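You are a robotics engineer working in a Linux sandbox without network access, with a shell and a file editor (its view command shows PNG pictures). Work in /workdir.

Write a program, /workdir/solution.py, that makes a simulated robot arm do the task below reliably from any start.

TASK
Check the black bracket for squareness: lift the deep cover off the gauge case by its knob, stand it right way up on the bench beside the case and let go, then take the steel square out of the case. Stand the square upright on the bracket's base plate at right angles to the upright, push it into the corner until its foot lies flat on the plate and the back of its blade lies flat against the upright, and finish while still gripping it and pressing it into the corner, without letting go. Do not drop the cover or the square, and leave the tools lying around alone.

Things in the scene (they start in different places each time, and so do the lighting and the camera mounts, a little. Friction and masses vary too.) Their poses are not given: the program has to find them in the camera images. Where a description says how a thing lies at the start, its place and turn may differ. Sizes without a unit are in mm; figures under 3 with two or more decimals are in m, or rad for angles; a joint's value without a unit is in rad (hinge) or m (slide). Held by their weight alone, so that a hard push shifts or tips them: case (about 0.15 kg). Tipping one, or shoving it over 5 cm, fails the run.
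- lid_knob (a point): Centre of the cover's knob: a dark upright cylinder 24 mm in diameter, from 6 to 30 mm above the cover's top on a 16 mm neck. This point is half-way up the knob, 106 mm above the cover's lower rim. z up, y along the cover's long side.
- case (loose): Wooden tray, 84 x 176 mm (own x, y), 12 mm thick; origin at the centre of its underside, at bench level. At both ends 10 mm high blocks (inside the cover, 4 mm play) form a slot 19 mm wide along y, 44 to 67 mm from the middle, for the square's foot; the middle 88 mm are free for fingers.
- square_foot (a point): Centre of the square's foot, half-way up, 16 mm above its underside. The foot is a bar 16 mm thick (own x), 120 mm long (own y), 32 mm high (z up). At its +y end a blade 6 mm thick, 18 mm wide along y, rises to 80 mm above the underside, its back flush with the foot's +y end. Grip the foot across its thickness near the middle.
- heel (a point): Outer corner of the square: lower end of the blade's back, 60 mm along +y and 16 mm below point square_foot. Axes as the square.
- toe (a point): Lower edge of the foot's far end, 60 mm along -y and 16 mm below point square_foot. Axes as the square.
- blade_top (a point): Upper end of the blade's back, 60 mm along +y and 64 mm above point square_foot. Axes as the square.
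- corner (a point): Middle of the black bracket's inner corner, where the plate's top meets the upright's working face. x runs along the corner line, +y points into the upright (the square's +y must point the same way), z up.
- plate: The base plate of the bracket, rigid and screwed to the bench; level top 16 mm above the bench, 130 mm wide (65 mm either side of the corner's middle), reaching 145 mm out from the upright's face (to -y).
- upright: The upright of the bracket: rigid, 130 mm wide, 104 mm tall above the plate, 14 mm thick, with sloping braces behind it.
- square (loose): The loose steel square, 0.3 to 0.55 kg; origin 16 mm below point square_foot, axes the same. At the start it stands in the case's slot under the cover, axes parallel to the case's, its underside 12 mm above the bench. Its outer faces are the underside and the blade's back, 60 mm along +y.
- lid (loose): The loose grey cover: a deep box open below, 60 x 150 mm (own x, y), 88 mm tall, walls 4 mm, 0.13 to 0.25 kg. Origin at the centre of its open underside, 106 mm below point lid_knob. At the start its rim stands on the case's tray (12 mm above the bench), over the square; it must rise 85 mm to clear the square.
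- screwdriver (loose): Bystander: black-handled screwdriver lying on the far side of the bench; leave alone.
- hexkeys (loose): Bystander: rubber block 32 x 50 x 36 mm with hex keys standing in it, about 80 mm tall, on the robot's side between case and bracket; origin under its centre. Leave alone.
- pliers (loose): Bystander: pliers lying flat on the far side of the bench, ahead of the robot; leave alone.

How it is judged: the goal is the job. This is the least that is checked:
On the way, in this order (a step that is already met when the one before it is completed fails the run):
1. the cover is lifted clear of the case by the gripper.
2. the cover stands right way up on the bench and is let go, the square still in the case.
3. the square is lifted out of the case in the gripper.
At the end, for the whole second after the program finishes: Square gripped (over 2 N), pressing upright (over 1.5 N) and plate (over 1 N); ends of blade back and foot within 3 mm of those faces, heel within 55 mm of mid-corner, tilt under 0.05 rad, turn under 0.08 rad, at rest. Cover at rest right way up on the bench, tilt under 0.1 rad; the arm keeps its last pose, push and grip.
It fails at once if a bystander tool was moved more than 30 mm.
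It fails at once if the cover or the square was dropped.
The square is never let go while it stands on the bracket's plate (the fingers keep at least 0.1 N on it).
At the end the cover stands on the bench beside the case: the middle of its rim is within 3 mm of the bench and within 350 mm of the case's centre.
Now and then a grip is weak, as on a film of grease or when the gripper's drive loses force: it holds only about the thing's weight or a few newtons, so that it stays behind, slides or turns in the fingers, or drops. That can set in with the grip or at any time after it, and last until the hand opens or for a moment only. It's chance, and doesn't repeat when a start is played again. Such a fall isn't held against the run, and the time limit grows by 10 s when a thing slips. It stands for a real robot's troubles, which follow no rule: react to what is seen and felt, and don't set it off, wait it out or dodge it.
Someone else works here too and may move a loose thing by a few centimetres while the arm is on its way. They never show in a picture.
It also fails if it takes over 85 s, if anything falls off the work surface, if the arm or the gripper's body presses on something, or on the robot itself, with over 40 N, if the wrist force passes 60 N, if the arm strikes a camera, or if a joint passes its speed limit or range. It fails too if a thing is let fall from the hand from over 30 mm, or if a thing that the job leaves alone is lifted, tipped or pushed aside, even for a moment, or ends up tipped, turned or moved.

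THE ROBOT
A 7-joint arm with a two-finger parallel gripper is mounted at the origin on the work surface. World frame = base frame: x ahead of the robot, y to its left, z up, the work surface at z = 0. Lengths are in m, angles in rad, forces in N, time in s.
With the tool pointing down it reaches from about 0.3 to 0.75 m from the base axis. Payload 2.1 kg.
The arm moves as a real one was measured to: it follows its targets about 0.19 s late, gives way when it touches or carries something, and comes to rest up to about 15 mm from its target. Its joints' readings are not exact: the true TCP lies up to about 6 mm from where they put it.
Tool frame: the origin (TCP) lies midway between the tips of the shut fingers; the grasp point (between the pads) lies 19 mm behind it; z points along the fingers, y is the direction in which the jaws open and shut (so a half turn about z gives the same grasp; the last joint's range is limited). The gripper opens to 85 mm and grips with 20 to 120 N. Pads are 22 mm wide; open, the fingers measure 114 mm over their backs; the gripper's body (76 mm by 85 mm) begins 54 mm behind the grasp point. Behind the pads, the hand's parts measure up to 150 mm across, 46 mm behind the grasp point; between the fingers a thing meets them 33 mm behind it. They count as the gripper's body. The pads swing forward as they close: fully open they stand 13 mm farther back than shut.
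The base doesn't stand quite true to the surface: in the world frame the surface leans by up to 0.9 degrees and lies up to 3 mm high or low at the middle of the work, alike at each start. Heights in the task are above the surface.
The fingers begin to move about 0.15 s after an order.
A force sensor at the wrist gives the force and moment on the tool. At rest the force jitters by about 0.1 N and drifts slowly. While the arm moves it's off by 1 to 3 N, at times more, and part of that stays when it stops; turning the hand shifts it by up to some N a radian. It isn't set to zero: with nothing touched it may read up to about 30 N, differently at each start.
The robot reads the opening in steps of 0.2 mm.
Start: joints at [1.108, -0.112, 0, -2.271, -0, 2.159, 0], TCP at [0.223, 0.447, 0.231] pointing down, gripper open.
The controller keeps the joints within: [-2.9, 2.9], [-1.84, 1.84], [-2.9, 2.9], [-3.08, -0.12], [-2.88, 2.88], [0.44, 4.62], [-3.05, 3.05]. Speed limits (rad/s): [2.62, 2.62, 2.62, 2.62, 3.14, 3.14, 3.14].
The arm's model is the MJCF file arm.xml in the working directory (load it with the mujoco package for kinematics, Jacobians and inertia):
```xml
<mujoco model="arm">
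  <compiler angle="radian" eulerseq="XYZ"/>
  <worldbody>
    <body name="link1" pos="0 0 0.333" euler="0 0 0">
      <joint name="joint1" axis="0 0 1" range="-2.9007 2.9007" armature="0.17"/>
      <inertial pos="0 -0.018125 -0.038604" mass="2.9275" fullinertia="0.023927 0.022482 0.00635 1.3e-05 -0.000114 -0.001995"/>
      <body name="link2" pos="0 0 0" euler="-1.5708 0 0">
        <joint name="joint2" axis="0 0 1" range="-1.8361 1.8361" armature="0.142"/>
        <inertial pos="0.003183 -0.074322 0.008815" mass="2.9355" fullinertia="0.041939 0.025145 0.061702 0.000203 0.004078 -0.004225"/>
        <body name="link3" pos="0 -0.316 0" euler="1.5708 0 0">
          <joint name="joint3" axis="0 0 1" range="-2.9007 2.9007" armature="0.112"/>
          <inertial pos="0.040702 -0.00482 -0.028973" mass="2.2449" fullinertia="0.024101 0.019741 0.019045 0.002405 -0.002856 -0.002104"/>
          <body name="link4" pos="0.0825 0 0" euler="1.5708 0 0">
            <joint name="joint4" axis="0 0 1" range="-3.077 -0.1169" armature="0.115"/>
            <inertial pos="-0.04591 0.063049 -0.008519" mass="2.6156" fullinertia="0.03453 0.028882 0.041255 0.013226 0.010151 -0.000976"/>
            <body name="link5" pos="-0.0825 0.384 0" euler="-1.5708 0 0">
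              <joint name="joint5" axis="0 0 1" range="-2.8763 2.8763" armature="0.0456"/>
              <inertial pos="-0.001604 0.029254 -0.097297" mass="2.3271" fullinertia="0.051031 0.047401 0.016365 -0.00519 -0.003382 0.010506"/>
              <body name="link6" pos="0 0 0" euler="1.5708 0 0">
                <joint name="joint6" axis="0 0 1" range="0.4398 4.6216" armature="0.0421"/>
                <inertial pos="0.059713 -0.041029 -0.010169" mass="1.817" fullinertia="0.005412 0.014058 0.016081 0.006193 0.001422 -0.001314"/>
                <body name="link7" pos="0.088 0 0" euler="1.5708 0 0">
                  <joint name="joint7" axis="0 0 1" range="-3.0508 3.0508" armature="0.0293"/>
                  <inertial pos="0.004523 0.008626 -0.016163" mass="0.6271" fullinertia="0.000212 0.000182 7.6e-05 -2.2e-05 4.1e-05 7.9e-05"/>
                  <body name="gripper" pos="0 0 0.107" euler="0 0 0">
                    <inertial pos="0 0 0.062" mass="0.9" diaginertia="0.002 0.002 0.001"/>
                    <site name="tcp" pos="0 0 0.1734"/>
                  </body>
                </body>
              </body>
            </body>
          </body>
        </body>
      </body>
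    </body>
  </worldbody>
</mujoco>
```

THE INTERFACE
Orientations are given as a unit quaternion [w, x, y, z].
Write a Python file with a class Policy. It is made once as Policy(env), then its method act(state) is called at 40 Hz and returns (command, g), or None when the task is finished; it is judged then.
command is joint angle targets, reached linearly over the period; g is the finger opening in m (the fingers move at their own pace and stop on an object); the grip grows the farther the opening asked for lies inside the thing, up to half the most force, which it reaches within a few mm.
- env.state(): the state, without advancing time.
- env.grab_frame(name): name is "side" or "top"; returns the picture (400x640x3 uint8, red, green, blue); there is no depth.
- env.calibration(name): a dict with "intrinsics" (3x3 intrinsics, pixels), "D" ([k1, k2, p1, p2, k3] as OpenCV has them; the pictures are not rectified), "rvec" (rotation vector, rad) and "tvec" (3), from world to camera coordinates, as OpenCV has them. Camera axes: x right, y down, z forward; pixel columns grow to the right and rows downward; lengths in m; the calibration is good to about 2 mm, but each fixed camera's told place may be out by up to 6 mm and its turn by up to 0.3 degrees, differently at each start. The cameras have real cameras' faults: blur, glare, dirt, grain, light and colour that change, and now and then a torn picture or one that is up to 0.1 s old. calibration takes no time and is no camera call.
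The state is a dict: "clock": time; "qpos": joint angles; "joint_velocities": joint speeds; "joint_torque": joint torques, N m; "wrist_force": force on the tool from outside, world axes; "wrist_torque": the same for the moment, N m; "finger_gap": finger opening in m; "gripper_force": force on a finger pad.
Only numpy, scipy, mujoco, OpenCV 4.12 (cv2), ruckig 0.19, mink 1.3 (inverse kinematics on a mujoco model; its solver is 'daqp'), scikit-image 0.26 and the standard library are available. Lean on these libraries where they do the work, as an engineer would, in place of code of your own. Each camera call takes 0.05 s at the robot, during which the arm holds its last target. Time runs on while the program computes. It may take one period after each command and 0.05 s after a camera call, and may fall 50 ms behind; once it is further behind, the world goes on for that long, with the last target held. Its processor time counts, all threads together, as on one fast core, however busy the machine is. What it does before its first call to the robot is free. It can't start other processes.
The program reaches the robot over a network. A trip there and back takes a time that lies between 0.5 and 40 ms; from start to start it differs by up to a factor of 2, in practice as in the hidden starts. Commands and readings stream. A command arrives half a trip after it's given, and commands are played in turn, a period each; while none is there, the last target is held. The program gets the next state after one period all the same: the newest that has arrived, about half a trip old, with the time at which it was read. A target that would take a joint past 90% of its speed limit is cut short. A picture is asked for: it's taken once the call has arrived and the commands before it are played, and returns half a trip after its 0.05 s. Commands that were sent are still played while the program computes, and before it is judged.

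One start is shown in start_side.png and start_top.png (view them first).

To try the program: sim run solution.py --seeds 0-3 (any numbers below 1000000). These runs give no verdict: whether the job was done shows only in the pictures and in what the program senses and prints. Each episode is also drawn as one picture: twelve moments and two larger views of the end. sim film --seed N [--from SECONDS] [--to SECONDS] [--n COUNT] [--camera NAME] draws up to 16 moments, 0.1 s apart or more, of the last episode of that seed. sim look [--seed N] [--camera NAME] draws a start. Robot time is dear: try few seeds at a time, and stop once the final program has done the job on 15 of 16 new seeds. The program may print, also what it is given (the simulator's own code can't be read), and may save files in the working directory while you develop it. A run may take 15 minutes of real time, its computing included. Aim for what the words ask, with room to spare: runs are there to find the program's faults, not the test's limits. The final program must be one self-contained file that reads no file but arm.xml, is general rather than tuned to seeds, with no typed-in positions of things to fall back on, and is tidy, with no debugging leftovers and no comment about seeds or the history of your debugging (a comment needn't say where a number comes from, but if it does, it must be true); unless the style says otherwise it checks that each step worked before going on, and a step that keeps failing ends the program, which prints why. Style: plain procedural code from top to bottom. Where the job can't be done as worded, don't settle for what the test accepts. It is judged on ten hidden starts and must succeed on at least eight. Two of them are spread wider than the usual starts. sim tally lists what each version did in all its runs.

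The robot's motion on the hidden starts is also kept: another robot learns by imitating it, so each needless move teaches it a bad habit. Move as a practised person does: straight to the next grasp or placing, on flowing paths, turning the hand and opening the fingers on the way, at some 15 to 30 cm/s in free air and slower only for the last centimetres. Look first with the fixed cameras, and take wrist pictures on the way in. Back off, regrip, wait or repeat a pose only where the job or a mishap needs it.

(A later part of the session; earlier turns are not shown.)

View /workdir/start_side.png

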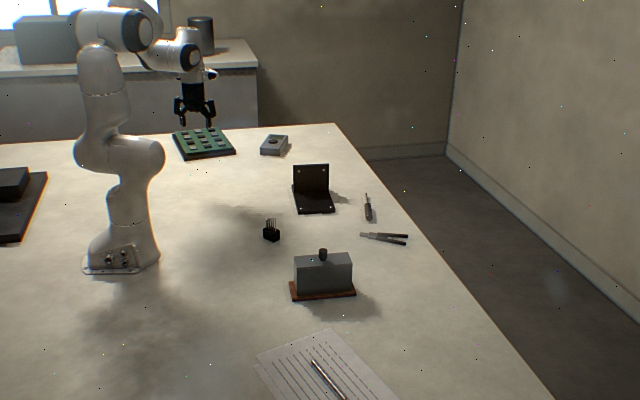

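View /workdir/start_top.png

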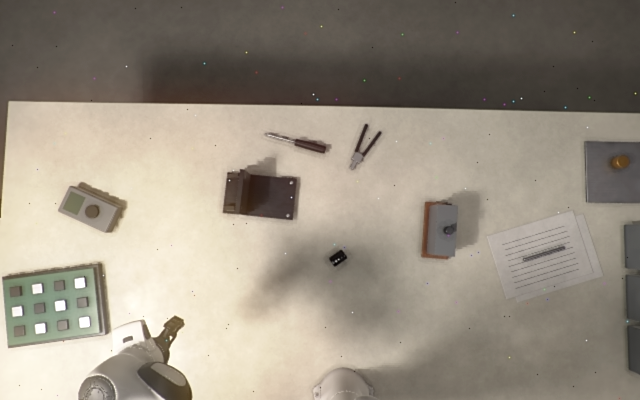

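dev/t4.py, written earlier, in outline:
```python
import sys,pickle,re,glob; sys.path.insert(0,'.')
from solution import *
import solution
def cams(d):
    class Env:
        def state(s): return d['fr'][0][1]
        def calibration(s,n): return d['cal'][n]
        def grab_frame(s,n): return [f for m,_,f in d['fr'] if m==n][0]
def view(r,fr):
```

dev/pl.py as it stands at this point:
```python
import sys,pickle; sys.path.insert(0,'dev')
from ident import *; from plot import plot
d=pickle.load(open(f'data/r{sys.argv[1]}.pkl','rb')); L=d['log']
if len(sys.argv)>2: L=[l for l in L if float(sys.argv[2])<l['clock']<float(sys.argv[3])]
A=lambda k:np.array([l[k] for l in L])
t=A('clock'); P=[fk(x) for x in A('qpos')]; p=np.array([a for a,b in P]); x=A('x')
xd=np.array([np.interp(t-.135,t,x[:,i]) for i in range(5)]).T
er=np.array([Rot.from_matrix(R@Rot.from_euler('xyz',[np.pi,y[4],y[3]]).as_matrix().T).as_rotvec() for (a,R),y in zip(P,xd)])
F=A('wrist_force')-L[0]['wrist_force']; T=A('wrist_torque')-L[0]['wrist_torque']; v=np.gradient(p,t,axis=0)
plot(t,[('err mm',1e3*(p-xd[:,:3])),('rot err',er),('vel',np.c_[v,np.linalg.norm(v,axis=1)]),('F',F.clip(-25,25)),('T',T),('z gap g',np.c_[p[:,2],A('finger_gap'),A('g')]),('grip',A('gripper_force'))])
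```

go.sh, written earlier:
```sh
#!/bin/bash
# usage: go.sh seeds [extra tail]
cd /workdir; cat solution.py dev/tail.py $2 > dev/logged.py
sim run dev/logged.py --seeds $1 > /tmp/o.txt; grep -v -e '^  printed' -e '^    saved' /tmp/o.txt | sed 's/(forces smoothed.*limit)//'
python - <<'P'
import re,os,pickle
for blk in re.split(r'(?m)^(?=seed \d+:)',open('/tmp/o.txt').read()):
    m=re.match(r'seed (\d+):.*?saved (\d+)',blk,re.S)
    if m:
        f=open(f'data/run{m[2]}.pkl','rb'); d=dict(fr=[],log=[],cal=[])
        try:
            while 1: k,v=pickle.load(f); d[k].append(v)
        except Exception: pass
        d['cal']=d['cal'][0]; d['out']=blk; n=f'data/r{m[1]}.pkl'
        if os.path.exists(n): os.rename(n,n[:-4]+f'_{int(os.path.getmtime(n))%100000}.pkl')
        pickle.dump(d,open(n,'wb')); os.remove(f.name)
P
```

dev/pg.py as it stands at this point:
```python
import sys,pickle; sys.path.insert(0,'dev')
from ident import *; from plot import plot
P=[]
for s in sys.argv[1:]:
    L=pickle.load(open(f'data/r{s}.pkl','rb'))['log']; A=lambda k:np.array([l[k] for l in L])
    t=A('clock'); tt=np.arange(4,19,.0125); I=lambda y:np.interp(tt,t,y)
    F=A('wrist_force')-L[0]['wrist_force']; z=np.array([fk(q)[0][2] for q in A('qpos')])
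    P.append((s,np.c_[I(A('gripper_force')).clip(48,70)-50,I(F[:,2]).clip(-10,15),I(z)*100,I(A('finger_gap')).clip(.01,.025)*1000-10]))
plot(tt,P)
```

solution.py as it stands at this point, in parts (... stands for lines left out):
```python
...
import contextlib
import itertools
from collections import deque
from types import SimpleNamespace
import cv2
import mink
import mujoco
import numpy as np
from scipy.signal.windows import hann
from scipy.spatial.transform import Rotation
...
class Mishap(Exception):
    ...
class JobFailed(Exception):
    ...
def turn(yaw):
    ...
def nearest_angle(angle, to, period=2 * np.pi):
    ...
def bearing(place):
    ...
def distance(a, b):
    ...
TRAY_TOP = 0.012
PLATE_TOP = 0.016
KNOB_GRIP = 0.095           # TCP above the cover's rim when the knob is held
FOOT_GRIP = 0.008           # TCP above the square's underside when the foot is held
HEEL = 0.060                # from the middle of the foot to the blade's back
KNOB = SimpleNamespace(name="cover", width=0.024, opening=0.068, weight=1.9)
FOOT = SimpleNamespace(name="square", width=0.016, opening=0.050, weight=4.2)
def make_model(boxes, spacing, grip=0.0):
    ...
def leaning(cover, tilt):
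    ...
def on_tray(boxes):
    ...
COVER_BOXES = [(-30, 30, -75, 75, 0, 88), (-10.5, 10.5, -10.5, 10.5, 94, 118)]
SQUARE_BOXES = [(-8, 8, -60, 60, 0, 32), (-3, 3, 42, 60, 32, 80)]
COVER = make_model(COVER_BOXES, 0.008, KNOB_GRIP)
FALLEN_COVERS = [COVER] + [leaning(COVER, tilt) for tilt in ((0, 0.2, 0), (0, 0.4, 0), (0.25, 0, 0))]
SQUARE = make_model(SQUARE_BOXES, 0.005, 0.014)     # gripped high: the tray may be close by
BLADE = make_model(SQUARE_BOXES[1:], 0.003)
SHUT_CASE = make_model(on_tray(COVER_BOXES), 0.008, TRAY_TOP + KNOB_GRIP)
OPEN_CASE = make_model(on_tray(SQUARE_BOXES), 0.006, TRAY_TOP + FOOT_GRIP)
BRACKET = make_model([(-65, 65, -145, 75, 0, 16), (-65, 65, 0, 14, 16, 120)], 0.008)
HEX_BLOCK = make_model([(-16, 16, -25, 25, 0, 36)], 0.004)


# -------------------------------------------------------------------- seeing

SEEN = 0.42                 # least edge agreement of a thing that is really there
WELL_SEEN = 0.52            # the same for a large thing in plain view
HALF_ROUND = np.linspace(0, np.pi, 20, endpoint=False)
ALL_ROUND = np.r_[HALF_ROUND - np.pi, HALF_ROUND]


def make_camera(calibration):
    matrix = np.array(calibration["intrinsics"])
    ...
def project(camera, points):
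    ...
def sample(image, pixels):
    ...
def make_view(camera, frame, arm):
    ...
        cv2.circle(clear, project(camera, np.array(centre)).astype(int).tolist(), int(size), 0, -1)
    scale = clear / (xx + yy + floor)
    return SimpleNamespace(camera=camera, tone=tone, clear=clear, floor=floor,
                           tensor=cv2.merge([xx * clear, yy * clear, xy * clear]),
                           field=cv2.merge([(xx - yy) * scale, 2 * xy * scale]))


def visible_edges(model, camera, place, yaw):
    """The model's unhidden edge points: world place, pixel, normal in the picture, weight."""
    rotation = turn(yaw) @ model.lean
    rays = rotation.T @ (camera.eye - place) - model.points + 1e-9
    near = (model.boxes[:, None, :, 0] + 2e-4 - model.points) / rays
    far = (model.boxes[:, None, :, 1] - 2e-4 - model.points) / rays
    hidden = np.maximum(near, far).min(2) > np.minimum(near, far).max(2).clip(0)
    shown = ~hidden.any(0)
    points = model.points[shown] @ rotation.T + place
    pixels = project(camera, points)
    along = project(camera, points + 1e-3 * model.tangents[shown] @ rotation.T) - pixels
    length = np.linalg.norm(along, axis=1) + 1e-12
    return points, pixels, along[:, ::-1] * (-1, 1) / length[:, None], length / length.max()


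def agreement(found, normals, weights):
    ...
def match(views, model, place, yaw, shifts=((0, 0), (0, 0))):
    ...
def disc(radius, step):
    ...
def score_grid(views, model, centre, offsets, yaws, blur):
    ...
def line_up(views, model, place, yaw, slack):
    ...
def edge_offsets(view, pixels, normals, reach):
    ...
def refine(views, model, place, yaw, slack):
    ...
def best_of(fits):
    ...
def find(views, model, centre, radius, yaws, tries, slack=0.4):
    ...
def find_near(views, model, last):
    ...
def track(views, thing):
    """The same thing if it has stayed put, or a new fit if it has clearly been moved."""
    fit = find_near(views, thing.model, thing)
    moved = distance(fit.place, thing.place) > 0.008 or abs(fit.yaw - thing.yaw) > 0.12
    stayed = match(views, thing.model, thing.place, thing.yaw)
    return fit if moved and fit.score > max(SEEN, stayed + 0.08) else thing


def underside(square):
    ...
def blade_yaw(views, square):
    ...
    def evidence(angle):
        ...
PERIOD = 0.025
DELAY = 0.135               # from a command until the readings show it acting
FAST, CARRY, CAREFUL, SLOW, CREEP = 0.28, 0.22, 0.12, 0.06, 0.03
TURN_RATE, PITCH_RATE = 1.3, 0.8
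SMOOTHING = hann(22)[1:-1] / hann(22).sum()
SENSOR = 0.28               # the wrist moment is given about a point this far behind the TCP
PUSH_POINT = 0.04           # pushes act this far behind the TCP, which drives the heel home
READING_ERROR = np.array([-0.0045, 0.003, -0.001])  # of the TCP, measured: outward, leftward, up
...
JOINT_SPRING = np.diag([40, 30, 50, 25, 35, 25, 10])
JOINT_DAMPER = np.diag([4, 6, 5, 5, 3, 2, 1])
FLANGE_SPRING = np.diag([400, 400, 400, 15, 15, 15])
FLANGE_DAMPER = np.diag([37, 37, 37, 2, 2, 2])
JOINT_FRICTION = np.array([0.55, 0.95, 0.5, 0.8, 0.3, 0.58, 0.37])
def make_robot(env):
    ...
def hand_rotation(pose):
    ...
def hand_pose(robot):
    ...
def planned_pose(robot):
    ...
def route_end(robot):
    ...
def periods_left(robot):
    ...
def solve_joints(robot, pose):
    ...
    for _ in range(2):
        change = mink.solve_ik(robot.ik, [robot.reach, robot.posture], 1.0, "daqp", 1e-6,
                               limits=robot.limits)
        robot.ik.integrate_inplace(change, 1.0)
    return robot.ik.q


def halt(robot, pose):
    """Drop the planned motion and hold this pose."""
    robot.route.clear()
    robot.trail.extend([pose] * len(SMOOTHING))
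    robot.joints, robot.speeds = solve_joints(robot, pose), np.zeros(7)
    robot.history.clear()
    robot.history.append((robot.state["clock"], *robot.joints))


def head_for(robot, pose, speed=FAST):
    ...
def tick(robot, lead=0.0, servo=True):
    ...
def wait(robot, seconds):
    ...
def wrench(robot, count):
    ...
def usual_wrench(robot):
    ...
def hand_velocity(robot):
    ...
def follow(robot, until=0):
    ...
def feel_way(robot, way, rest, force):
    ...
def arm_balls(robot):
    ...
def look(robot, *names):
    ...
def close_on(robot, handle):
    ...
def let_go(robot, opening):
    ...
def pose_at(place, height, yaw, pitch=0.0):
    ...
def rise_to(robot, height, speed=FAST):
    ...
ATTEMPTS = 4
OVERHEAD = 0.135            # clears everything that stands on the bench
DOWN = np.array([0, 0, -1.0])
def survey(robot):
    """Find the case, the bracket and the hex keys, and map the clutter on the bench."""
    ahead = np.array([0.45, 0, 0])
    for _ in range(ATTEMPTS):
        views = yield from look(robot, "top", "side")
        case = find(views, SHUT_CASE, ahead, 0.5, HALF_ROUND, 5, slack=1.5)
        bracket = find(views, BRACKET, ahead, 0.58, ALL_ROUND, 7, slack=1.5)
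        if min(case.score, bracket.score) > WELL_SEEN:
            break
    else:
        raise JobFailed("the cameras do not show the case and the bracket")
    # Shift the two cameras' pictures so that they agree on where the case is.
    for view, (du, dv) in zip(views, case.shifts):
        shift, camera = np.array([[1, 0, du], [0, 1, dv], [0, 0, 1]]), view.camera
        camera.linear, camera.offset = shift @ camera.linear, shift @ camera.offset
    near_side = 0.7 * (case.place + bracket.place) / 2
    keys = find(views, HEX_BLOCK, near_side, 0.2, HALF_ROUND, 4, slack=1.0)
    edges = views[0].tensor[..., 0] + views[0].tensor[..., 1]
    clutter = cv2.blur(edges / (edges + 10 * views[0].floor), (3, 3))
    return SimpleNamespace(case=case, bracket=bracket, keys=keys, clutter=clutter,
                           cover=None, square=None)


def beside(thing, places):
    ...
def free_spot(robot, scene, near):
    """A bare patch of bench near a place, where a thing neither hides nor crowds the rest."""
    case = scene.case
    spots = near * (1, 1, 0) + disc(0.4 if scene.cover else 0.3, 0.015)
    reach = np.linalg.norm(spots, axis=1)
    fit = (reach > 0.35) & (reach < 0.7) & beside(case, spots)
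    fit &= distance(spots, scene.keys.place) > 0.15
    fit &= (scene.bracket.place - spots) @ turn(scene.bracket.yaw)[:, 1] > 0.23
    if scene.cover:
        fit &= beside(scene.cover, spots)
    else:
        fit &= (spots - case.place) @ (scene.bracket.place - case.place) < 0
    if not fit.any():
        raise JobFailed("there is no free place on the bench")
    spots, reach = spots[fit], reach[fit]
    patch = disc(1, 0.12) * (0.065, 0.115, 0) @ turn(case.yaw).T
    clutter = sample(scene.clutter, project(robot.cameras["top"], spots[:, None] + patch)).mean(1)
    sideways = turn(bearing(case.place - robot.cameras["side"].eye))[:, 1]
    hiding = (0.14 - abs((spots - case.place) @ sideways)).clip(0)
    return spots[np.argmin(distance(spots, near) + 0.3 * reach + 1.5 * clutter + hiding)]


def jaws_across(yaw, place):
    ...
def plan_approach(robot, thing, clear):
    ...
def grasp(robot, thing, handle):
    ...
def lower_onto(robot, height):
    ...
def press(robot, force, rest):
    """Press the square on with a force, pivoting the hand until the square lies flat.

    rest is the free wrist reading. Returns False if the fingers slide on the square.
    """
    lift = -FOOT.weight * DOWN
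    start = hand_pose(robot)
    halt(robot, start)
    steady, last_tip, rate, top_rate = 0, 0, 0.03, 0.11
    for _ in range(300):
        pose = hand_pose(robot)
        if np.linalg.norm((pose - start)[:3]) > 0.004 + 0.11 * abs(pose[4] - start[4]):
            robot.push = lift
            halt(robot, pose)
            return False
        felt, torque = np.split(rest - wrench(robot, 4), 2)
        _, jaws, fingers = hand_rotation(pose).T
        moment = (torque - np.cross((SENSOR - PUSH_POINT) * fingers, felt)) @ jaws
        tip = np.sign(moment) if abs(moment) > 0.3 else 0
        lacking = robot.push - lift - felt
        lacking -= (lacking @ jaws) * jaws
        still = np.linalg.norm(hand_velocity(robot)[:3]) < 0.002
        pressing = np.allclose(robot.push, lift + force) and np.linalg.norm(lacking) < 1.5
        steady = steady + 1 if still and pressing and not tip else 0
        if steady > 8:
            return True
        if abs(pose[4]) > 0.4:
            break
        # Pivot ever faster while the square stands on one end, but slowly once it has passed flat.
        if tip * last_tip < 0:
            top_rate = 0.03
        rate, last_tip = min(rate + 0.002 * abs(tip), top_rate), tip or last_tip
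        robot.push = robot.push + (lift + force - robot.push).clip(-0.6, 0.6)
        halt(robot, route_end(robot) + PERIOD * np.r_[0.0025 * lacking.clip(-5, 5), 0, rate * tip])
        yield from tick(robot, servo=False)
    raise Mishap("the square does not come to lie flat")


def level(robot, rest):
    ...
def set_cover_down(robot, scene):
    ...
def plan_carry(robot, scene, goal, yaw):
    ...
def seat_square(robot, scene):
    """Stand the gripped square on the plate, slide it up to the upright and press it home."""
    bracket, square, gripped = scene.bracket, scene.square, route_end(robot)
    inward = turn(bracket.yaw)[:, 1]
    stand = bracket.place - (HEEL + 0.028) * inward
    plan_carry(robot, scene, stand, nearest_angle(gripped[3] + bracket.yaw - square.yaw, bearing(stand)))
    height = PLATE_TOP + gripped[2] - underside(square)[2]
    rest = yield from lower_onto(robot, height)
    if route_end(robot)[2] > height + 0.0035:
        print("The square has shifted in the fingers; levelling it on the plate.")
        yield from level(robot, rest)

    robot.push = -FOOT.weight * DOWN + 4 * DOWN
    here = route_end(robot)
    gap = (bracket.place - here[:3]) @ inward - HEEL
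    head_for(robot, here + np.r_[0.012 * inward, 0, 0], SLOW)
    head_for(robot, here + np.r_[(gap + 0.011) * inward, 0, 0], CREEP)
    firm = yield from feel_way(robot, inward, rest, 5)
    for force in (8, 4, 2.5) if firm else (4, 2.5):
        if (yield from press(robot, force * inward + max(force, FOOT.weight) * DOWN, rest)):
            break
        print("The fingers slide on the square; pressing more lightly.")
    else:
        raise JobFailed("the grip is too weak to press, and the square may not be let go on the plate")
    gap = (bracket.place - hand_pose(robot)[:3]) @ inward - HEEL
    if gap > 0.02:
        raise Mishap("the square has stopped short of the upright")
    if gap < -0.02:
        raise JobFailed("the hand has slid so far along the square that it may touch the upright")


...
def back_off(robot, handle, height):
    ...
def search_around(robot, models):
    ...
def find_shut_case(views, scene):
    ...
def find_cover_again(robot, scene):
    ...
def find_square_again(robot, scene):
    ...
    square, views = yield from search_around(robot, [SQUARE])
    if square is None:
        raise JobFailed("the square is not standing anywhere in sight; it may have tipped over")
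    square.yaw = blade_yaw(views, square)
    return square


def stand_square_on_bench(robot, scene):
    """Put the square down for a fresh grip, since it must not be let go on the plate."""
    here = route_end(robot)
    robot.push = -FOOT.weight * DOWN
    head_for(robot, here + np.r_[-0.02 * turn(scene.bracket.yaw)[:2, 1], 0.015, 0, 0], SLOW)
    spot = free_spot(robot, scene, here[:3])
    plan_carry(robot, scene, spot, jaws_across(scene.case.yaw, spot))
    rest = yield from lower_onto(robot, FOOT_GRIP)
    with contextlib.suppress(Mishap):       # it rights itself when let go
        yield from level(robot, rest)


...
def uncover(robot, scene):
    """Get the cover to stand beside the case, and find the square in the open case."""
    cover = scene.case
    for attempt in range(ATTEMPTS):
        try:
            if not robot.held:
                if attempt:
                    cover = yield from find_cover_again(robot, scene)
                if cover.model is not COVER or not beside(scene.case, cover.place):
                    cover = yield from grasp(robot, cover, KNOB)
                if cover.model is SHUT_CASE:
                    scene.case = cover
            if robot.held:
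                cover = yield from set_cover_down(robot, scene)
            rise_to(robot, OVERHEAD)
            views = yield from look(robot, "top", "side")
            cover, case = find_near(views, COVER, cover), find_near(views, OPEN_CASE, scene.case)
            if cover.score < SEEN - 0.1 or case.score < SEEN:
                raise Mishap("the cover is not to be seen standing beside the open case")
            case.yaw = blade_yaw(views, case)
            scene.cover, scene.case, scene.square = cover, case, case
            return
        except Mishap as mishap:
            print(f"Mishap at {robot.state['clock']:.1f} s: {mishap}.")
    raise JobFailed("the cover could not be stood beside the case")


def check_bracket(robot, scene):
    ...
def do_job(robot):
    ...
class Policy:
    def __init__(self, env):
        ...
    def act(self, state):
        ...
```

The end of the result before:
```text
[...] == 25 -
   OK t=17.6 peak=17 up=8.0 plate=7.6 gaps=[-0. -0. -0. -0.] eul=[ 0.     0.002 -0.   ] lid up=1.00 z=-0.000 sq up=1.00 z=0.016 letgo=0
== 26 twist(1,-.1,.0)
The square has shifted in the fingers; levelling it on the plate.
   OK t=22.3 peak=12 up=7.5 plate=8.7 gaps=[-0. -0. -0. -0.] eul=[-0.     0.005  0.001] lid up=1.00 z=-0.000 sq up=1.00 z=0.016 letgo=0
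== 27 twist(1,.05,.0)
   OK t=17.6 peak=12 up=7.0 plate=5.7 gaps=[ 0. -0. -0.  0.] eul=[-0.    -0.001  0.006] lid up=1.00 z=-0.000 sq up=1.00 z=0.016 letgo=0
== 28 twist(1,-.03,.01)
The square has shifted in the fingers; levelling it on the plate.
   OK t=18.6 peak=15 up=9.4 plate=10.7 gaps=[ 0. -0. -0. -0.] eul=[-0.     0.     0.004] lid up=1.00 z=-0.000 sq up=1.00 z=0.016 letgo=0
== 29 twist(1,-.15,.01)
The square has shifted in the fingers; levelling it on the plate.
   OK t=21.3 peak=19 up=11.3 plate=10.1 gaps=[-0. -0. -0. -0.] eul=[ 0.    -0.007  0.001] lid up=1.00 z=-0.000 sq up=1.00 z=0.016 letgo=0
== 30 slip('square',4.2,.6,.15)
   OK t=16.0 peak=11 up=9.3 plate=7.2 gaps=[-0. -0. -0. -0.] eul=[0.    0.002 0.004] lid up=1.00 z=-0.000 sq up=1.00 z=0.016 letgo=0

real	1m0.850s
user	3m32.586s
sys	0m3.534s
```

```bash
cd /workdir; export OPENBLAS_NUM_THREADS=1; python - <<'E'
s=open('solution.py').read()
def rep(a,b,n=1):
    global s
    assert s.count(a)==n,(a,s.count(a)); s=s.replace(a,b)
rep('''            halt(robot, pose)
            return False''','''            halt(robot, pose)
            yield from wait(robot, 0.4)
            return False''')
rep("(8, 4, 2.5) if firm else (4, 2.5)","(8, 3.5, 2.5) if firm else (3.5, 2.5)")
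rep('''    """The same thing if it has stayed put, or a new fit if it has clearly been moved."""
''','''    """The same thing if it has stayed put, or a new fit if it has clearly been moved.

    Only the case is followed: from the side, a square on its own is too easily mistaken.
    """
    if thing.model is not SHUT_CASE and thing.model is not OPEN_CASE:
        return thing
''')
open('solution.py','w').write(s)
E
cat > dev/verb.py <<'E'

def _show(w,f): print(f"   [{_R.state['clock']:.1f}] {w} {f.place.round(4)} {f.yaw:.3f} score {f.score:.2f}") if f else print('   ',w,None)
_g=grasp
def grasp(r,t,h):
    _show('grasp '+h.name,t); x=yield from _g(r,t,h); return x
_pr=press
def press(r,f,rest):
    a=hand_pose(r); t=r.state['clock']; x=yield from _pr(r,f,rest); p=hand_pose(r)
    print(f"   press {x} {r.state['clock']-t:.1f}s felt",(rest-wrench(r,4))[:3].round(1),'moved',(p-a).round(4)[[0,1,2,4]],'z %.4f pitch %.3f'%(p[2],p[4])); return x
_ss=seat_square
def seat_square(r,sc):
    z=route_end(r)[2]; yield from _ss(r,sc); print('   grip z %.4f end'%z,((hand_pose(r)[:3]-sc.bracket.place)@turn(sc.bracket.yaw)).round(4),'cover score %.2f'%sc.cover.score)
_sa=search_around
def search_around(r,m):
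    x=yield from _sa(r,m); _show('search',x[0]); return x
np.set_printoptions(suppress=True)
E
cat dev/verb.py > dev/inj1.py; cat >> dev/inj1.py <<'E'
# forced park of the square, and a forced doubt about the cover
_lv=feel_way; _n={'a':0,'b':0}
def feel_way(r,way,rest,f):
    x=yield from _lv(r,way,rest,f)
    if way[2]==0 and not _n['a']: _n['a']=1; raise Mishap('injected at the corner')
    return x
_sc=set_cover_down
def set_cover_down(r,sc):
    x=yield from _sc(r,sc)
    if not _n['b']: _n['b']=1; print('   put',x.place); raise Mishap('injected after the cover')
    return x
E
cat dev/verb.py > dev/inj2.py; cat >> dev/inj2.py <<'E'
# each thing stays behind once
_Q=Policy
class Policy(_Q):
    t={}
    def act(s,st):
        c=super().act(st)
        if c and _R.held:
            t0=s.t.setdefault(_R.held.name,st['clock'])
            if st['clock']-t0<(.45 if _R.held is KNOB else .7): return c[0],_R.held.width+.006
        return c
E
dev/go.sh 31-32 dev/inj1.py | grep -v drawn; dev/go.sh 33 dev/inj2.py
```

```text
seed 31: ran (42.16 s, 1.82 s of it while the program computed)
  peaks : {'wrist_N': 8.46, 'joint_speed': 0.4}
       [0.2] grasp cover [ 0.4362 -0.2087  0.    ] 1.304 score 0.70
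       put [ 0.28616029 -0.29873195  0.        ]
    Mishap at 7.2 s: injected after the cover.
       [9.3] search [ 0.2855 -0.2986  0.    ] -1.841 score 0.58
       [10.2] grasp square [ 0.4367 -0.208   0.    ] 4.457 score 0.65
    Mishap at 17.6 s: injected at the corner.
       press True 0.9s felt [  1.1  -0.1 -12.2] moved [ 0.0011  0.     -0.0006 -0.0018] z 0.0074 pitch -0.002
       [25.1] search [0.6288 0.1227 0.012 ] -1.572 score 0.48
       [25.1] grasp square [0.6288 0.1227 0.012 ] -1.572 score 0.48
    Mishap at 28.1 s: the fingers missed the square.
       [31.4] search [0.6297 0.1229 0.012 ] -1.571 score 0.50
       [31.4] grasp square [0.6297 0.1229 0.012 ] -1.571 score 0.50
    Mishap at 34.5 s: the fingers missed the square.
       [37.7] search [0.6284 0.1232 0.012 ] -1.570 score 0.49
       [37.7] grasp square [0.6284 0.1232 0.012 ] -1.570 score 0.49
    Mishap at 40.8 s: the fingers missed the square.
    Giving up: the square could not be pressed into the corner
seed 32: ran (18.59 s, 1.27 s of it while the program computed)
  peaks : {'wrist_N': 9.17, 'joint_speed': 0.42}
       [0.2] grasp cover [ 0.5904 -0.1049  0.    ] 1.705 score 0.70
       put [ 0.38035132 -0.16485907  0.        ]
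    Mishap at 7.4 s: injected after the cover.
       [9.5] search [ 0.3787 -0.1591  0.    ] -1.449 score 0.73
       [10.4] grasp square [ 0.5886 -0.1035  0.    ] 4.853 score 0.66
    Mishap at 17.2 s: injected at the corner.
    Giving up: there is no free place on the bench
2 run
seed 33: ran (26.48 s, 0.73 s of it while the program computed)
  peaks : {'wrist_N': 9.09, 'joint_speed': 0.41}
       [0.2] grasp cover [ 0.5466 -0.121   0.    ] 1.600 score 0.69
    Mishap at 5.2 s: the cover slipped out of the fingers.
       [6.2] grasp cover [ 0.547 -0.121  0.   ] 1.597 score 0.59
       [10.9] grasp square [ 0.5466 -0.1213  0.    ] 4.737 score 0.72
    Mishap at 14.4 s: the square slipped out of the fingers.
       [17.2] search [ 0.5475 -0.1251  0.012 ] -1.536 score 0.65
       [17.2] grasp square [ 0.5475 -0.1251  0.012 ] -1.536 score 0.65
       press True 0.7s felt [ 0.6  7.6 -6.7] moved [-0.0001  0.0001 -0.      0.0021] z 0.0304 pitch 0.007
       grip z 0.0268 end [ 0.0011 -0.0602  0.0304] cover score 0.60
    The square is pressed into the corner.
seed 33 drawn, picture: /workdir/pics/film_45_33.png
1 run
```

```bash
cd /workdir; export OPENBLAS_NUM_THREADS=1; cat > dev/t8.py <<'E'
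from t4 import *
d=pickle.load(open('data/r31.pkl','rb')); r,sc=cams(d)
i=[k for k,f in enumerate(d['fr']) if f[0]=='top' and 24<f[1]['clock']<26][0]
L=[l for l in d['log'] if l['clock']<24 and l['g']<.01][-1]; print(L['x'],sc.bracket.place,sc.bracket.yaw)
V=[view(r,f) for f in d['fr'][i:i+2]]
print([refine(V,SQUARE,L['x'][:3]*[1,1,0],L['x'][3]+a,.4) .score for a in(1.57,-1.57)])
d2=pickle.load(open('data/r33.pkl','rb')); r2,sc2=cams(d2); j=[k for k,f in enumerate(d2['fr']) if f[0]=='top' and f[1]['clock']>14.4][0]
print(d2['fr'][j][1]['clock'],[l['x'].round(3) for l in d2['log'] if 14.3<l['clock']<15.6][::8])
cv2.imwrite('pics/z.png',np.hstack([cv2.resize(f[2][100:330,220:480,::-1],None,fx=3,fy=3,interpolation=cv2.INTER_CUBIC) for f in d['fr'][i:i+2]]))
E
python dev/t8.py; python dev/pl.py 33
```

View /workdir/pics/z.png

View /workdir/pics/p.png

```text
[ 0.62  0.04  0.   -0.25 -0.  ] [0.65 0.28 0.  ] -0.01872703231531026
[np.float64(0.3480533761735484), np.float64(0.39540303788480685)]
17.05 [array([ 0.55, -0.05,  0.06,  0.28, -0.  ]), array([ 0.56, -0.04,  0.06,  0.34, -0.  ]), array([ 0.56, -0.04,  0.06,  0.34, -0.  ]), array([ 0.56, -0.04,  0.07,  0.34, -0.  ]), array([ 0.56, -0.04,  0.1 ,  0.34, -0.  ]), array([ 0.56, -0.04,  0.13,  0.34, -0.  ]), array([ 0.56, -0.04,  0.14,  0.34, -0.  ])]
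```

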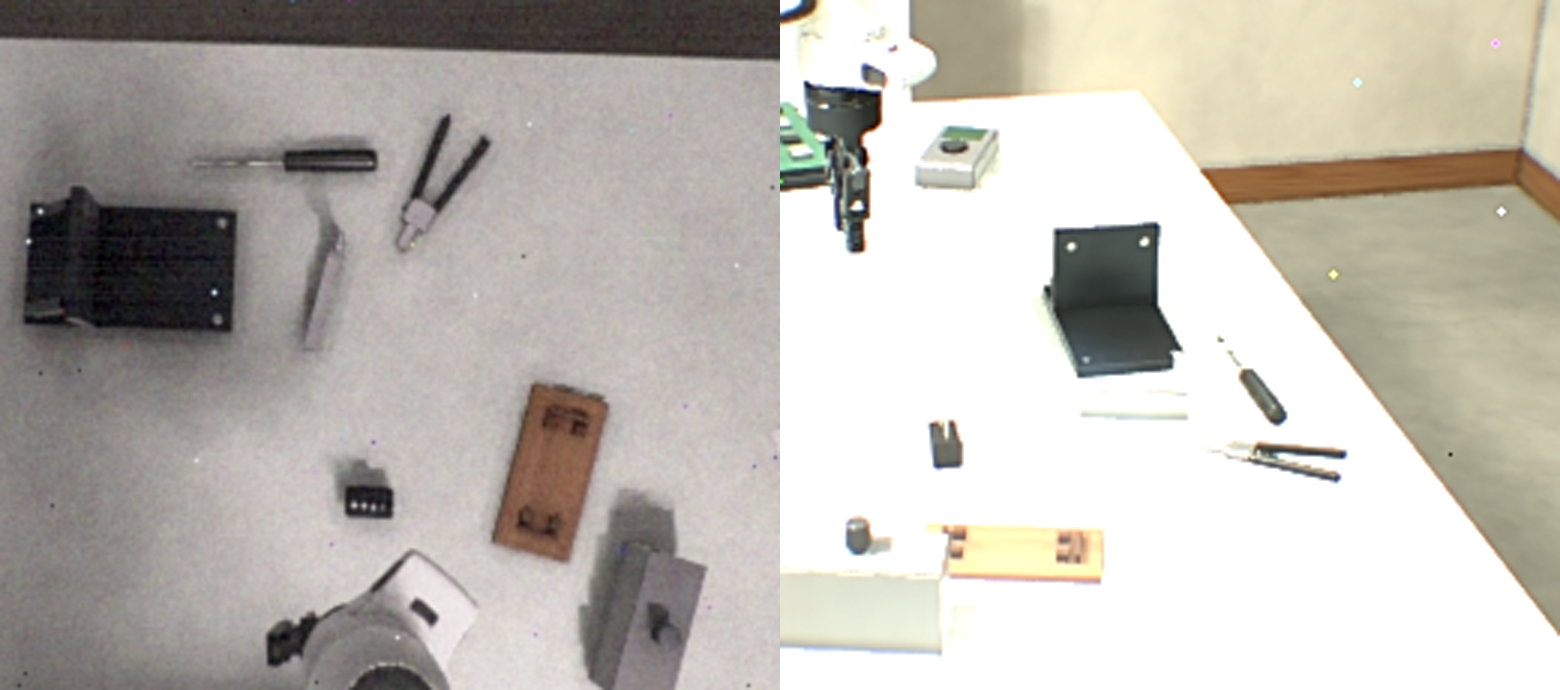

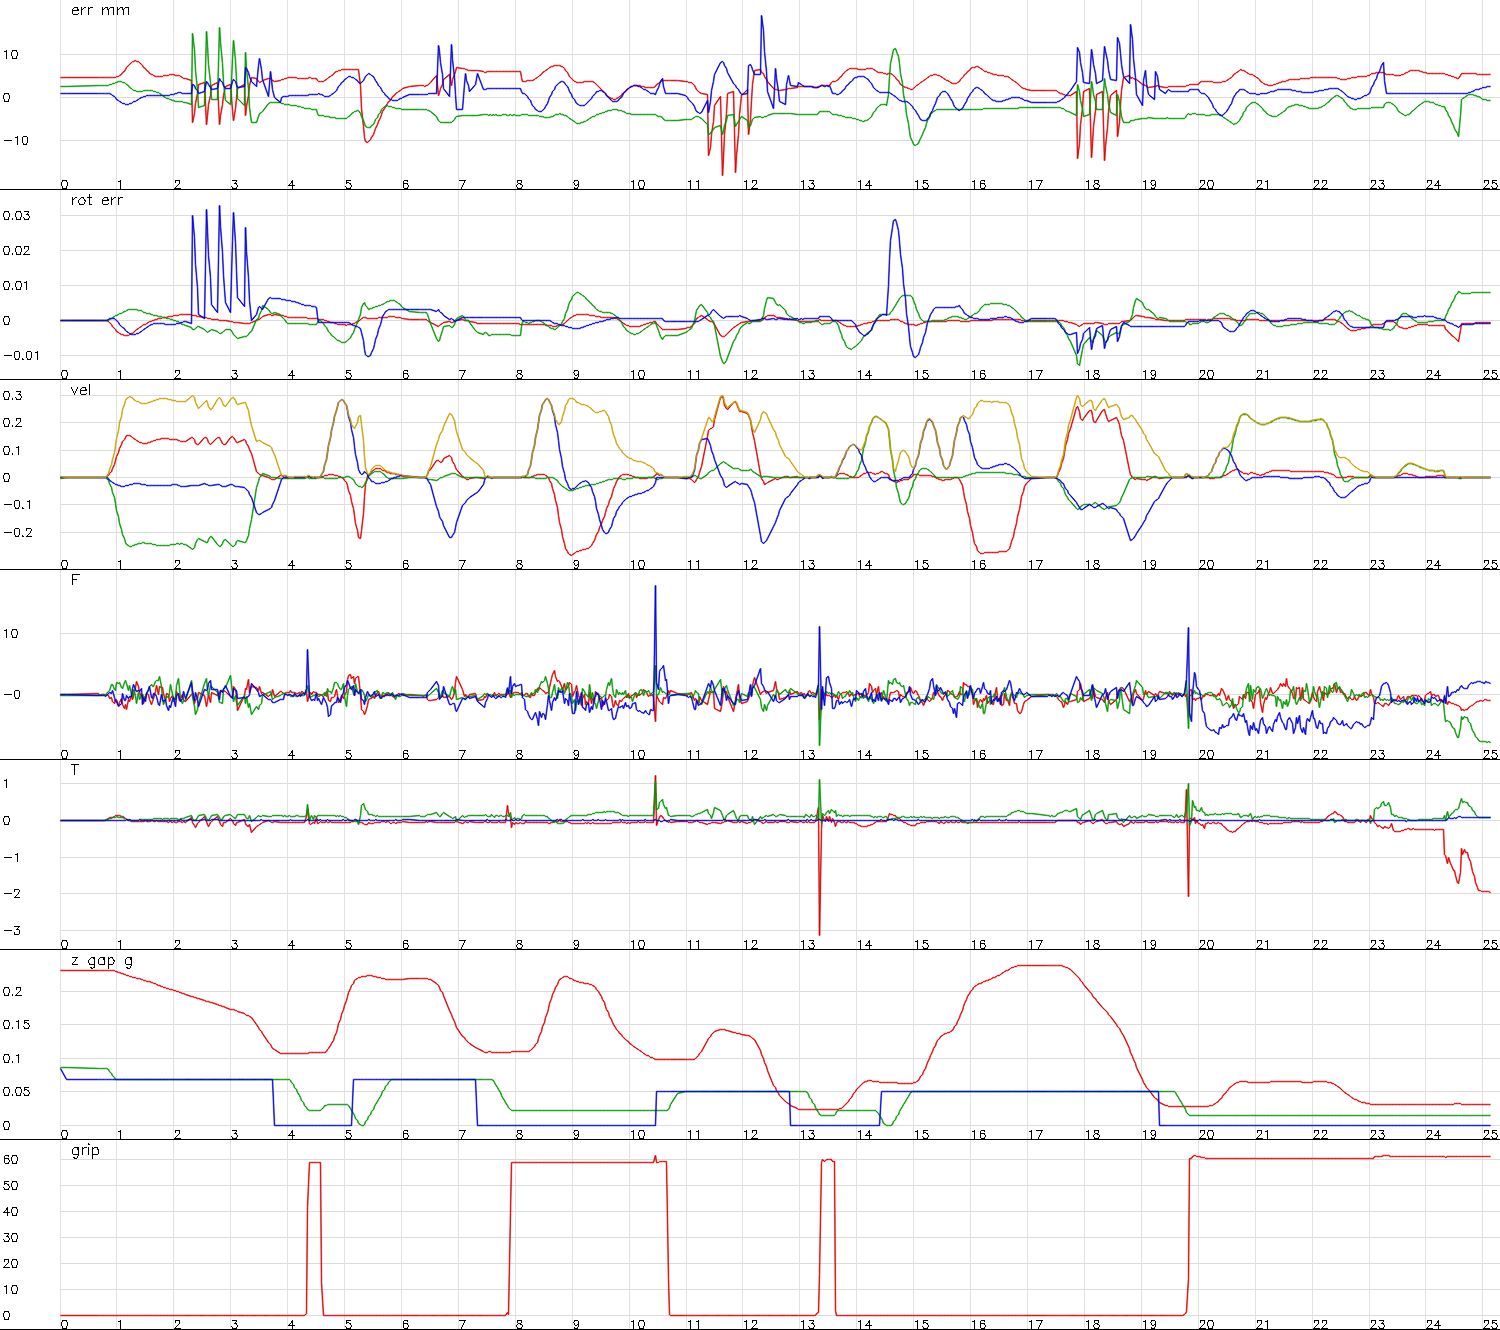

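```bash
cd /workdir; export OPENBLAS_NUM_THREADS=1; python - <<'E'
s=open('solution.py').read()
def rep(a,b,n=1):
    global s
    assert s.count(a)==n,(a,s.count(a)); s=s.replace(a,b)
a=s.index('def search_around'); b=s.index('def stand_square_on_bench')
s=s[:a]+'''def look_from_aside(robot):
    """Draw the hand up and back, out of the cameras' way, and take both pictures."""
    here = route_end(robot)
    rise_to(robot, 0.2)
    head_for(robot, pose_at(0.32 * here / np.linalg.norm(here[:2]), 0.24, bearing(here)))
    yield from follow(robot)
    return (yield from look(robot, "top", "side"))


def find_fallen(views, models, lost_at, yaws):
    """The best fit of any of the models, on the bench or a step above it, near where a thing was lost."""
    return best_of(find(views, model, np.r_[lost_at[:2], height], 0.13, yaws, 3)
                   for model in models for height in (0, TRAY_TOP))


def find_shut_case(views, scene):
    """The case, if the cover is on it."""
    case = best_of(find_near(views, model, scene.case) for model in (SHUT_CASE, OPEN_CASE))
    return case if case.model is SHUT_CASE and case.score > SEEN else None


def find_cover_again(robot, scene):
    lost_at = route_end(robot)
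    yield from back_off(robot, KNOB, 0.16)
    cover = find_shut_case((yield from look(robot, "top", "side")), scene)
    if cover is None:
        views = yield from look_from_aside(robot)
        cover = find_fallen(views, FALLEN_COVERS, lost_at, ALL_ROUND)
    if cover.score < SEEN:
        raise JobFailed("the cover is not standing anywhere in sight; it may have tipped over")
    return cover


def find_square_again(robot, scene):
    last, lost_at = scene.square, route_end(robot)
    yield from back_off(robot, FOOT, OVERHEAD)
    if last.model is OPEN_CASE and distance(lost_at, last.place) < 0.12:
        views = yield from look(robot, "top", "side")
        square = find_near(views, OPEN_CASE, last)
        if match(views, SQUARE, underside(square), square.yaw, square.shifts) > SEEN:
            return square
    views = yield from look_from_aside(robot)
    for view, backdrop in zip(views, scene.backdrop):
        drop_old_edges(view, backdrop)
    yaw = last.yaw + lost_at[3] - jaws_across(last.yaw, last.place)
    square = find_fallen(views, [SQUARE], lost_at, yaw + np.linspace(-0.8, 0.8, 17))
    if square.score < FAINTLY_SEEN:
        raise JobFailed("the square is not standing anywhere in sight; it may have tipped over")
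    return square


'''+s[b:]
rep('''def visible_edges(''','''def drop_old_edges(view, earlier):
    """Blank those edges of a view that an earlier view from the same camera has too."""
    alike = (view.field * earlier.field).sum(2, keepdims=True)
    new = 1 - (alike / ((view.field ** 2).sum(2, keepdims=True) + 1e-3)).clip(0, 1)
    view.field, view.tensor = view.field * new, view.tensor * new


def visible_edges(''')
rep("cover=None, square=None)","cover=None, square=None, backdrop=None)")
rep("scene.cover, scene.case, scene.square = cover, case, case","scene.cover, scene.case, scene.square, scene.backdrop = cover, case, case, views")
rep("disc(0.4 if scene.cover else 0.3, 0.015)","disc(0.6 if scene.cover else 0.3, 0.015)")
rep("cover.score < SEEN - 0.1","cover.score < FAINTLY_SEEN")
rep('''WELL_SEEN = 0.52 ''','''FAINTLY_SEEN = 0.25         # the same for a half-hidden cover, or bare steel on the pale bench
WELL_SEEN = 0.52 ''')
open('solution.py','w').write(s)
E
cat > dev/t8.py <<'E'
from t4 import *
for s in sys.argv[1:]:
    d=pickle.load(open(f'data/r{s}.pkl','rb')); r,sc=cams(d)
    tinj=float(re.search(r'at ([\d.]+) s: injected at',d['out'])[1]); tg=float(re.search(r'\[([\d.]+)\] grasp square',d['out'])[1])
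    j=[k for k,f in enumerate(d['fr']) if f[0]=='top' and f[1]['clock']<tg][-1]; B=[view(r,f) for f in d['fr'][j:j+2]]
    i=[k for k,f in enumerate(d['fr']) if f[0]=='top' and f[1]['clock']>tinj][-1 if s!='31' else 0]
    L=[l for l in d['log'] if tinj<l['clock']<d['fr'][i][1]['clock'] and l['g']<.01][-1]; x=L['x']
    V=[view(r,f) for f in d['fr'][i:i+2]]; c=find_near(V,OPEN_CASE,sc.case)
    print(s,'empty tray: square match',[round(match(V,SQUARE,underside(c),c.yaw+a,c.shifts),2) for a in (0,np.pi)])
    for v,b in zip(V,B): drop_old_edges(v,b)
    f=find_fallen(V,[SQUARE],x,x[3]-1.57+np.linspace(-.8,.8,17)); print('  true',x[:2].round(3).tolist(),round(x[3]-1.57,2),'found',f.place.round(3).tolist(),round(f.yaw,2),round(f.score,2))
    print('  decoys',[round(find_fallen(V,[SQUARE],p,y+np.linspace(-.8,.8,17)).score,2) for p,y in((sc.case.place,sc.case.yaw+np.pi),(sc.bracket.place,sc.bracket.yaw),(x,x[3]))])
E
python dev/t8.py 31
python - <<'E'
s=open('/workdir/dev/verb.py').read()
a=s.index('_sa=search_around'); s=s[:a]+'''_sa=find_fallen
def find_fallen(*a):
    x=_sa(*a); _show('search',x); return x
np.set_printoptions(suppress=True)
'''
open('/workdir/dev/verb.py','w').write(s)
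open('/workdir/dev/inj1.py','w').write(s+'''
_lv=feel_way; _n={'a':0}
def feel_way(r,way,rest,f):
    x=yield from _lv(r,way,rest,f)
    if way[2]==0 and not _n['a']: _n['a']=1; raise Mishap('injected at the corner')
    return x
''')
E
mv data/r31.pkl data/keep31.pkl; dev/go.sh 31-34 dev/inj1.py | grep -v drawn
```

```text
31 empty tray: square match [np.float64(0.12), np.float64(0.1)]
  true [0.617, 0.037] -1.82 found [0.623, 0.049, 0.0] -1.82 0.42
  decoys [np.float64(0.07), np.float64(0.14), np.float64(0.13)]
seed 31: ran (33.42 s, 0.72 s of it while the program computed)
  peaks : {'wrist_N': 10.26, 'joint_speed': 0.39}
       [0.2] grasp cover [ 0.4362 -0.2087  0.    ] 1.304 score 0.70
       [7.5] grasp square [ 0.4368 -0.2078  0.    ] 4.455 score 0.62
    Mishap at 14.9 s: injected at the corner.
       press True 0.9s felt [  0.9  -0.5 -12. ] moved [ 0.0012  0.0001 -0.0006 -0.0019] z 0.0086 pitch -0.001
       [22.3] search [0.6213 0.0495 0.    ] 4.459 score 0.42
       [22.3] grasp square [0.6213 0.0495 0.    ] 4.459 score 0.42
       press True 2.9s felt [ 0.1  9.  -9.1] moved [-0.      0.0001 -0.0001  0.0137] z 0.0320 pitch 0.018
       grip z 0.0161 end [-0.0003 -0.061   0.032 ] cover score 0.45
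    The square is pressed into the corner.
seed 32: ran (47.73 s, 1.15 s of it while the program computed)
  peaks : {'wrist_N': 15.27, 'joint_speed': 0.54}
       [0.2] grasp cover [ 0.5904 -0.1049  0.    ] 1.705 score 0.70
       [7.9] grasp square [ 0.5885 -0.1035  0.    ] 4.853 score 0.66
    Mishap at 14.4 s: injected at the corner.
       press True 0.8s felt [  0.1  -1.  -12.5] moved [ 0.0004 -0.0006 -0.0002  0.003 ] z 0.0107 pitch -0.001
       [23.5] search [ 0.3778 -0.2866  0.    ] 4.866 score 0.55
       [23.5] grasp square [ 0.3778 -0.2866  0.    ] 4.866 score 0.55
    Mishap at 26.3 s: the hand ran into something.
       press True 1.5s felt [ -0.9   0.4 -11.6] moved [ 0.0008 -0.0006 -0.0002 -0.0016] z 0.0157 pitch -0.009
       [34.0] search [ 0.3786 -0.2828  0.    ] 4.863 score 0.58
       [34.0] grasp square [ 0.3786 -0.2828  0.    ] 4.863 score 0.58
    Mishap at 36.7 s: the hand ran into something.
       press True 0.8s felt [ -0.1  -0.5 -12.5] moved [ 0.0018 -0.0014 -0.0001 -0.0036] z 0.0159 pitch -0.006
       [43.6] search [ 0.3786 -0.2788  0.    ] 4.857 score 0.60
       [43.6] grasp square [ 0.3786 -0.2788  0.    ] 4.857 score 0.60
    Mishap at 46.4 s: the hand ran into something.
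    Giving up: the square could not be pressed into the corner
seed 33: ran (35.88 s, 0.99 s of it while the program computed)
  peaks : {'wrist_N': 10.92, 'joint_speed': 0.42}
       [0.2] grasp cover [ 0.5466 -0.121   0.    ] 1.600 score 0.69
       [7.6] grasp square [ 0.5466 -0.1214  0.    ] 4.738 score 0.72
    Mishap at 14.6 s: injected at the corner.
       press True 0.8s felt [  0.8  -0.2 -12.3] moved [ 0.0012  0.0002 -0.0005 -0.0022] z 0.0092 pitch -0.001
       [21.4] search [0.5018 0.0946 0.012 ] 4.746 score 0.64
       [21.4] grasp square [0.5018 0.0946 0.012 ] 4.746 score 0.64
    Mishap at 24.0 s: the fingers missed the square.
       [26.6] search [0.5048 0.0945 0.012 ] 4.716 score 0.63
       [26.6] grasp square [0.5048 0.0945 0.012 ] 4.716 score 0.63
    Mishap at 29.3 s: the fingers missed the square.
       [31.9] search [0.509  0.0933 0.012 ] 4.722 score 0.63
       [31.9] grasp square [0.509  0.0933 0.012 ] 4.722 score 0.63
    Mishap at 34.5 s: the fingers missed the square.
    Giving up: the square could not be pressed into the corner
seed 34: ran (30.38 s, 0.68 s of it while the program computed)
  peaks : {'wrist_N': 9.29, 'joint_speed': 0.4}
       [0.2] grasp cover [ 0.4796 -0.1657  0.    ] 1.893 score 0.69
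       [7.6] grasp square [ 0.48   -0.1669  0.    ] 5.038 score 0.60
    Mishap at 15.0 s: injected at the corner.
       press True 0.8s felt [  1.1  -0.2 -12.7] moved [ 0.0009 -0.     -0.0002 -0.0021] z 0.0075 pitch -0.006
       [21.8] search [0.5023 0.0527 0.    ] 5.034 score 0.63
       [21.8] grasp square [0.5023 0.0527 0.    ] 5.034 score 0.63
       press True 0.5s felt [-0.7  3.2 -5.3] moved [-0.  0. -0.  0.] z 0.0316 pitch -0.000
       grip z 0.0151 end [ 0.0003 -0.0527  0.0316] cover score 0.54
    The square is pressed into the corner.
4 run
```

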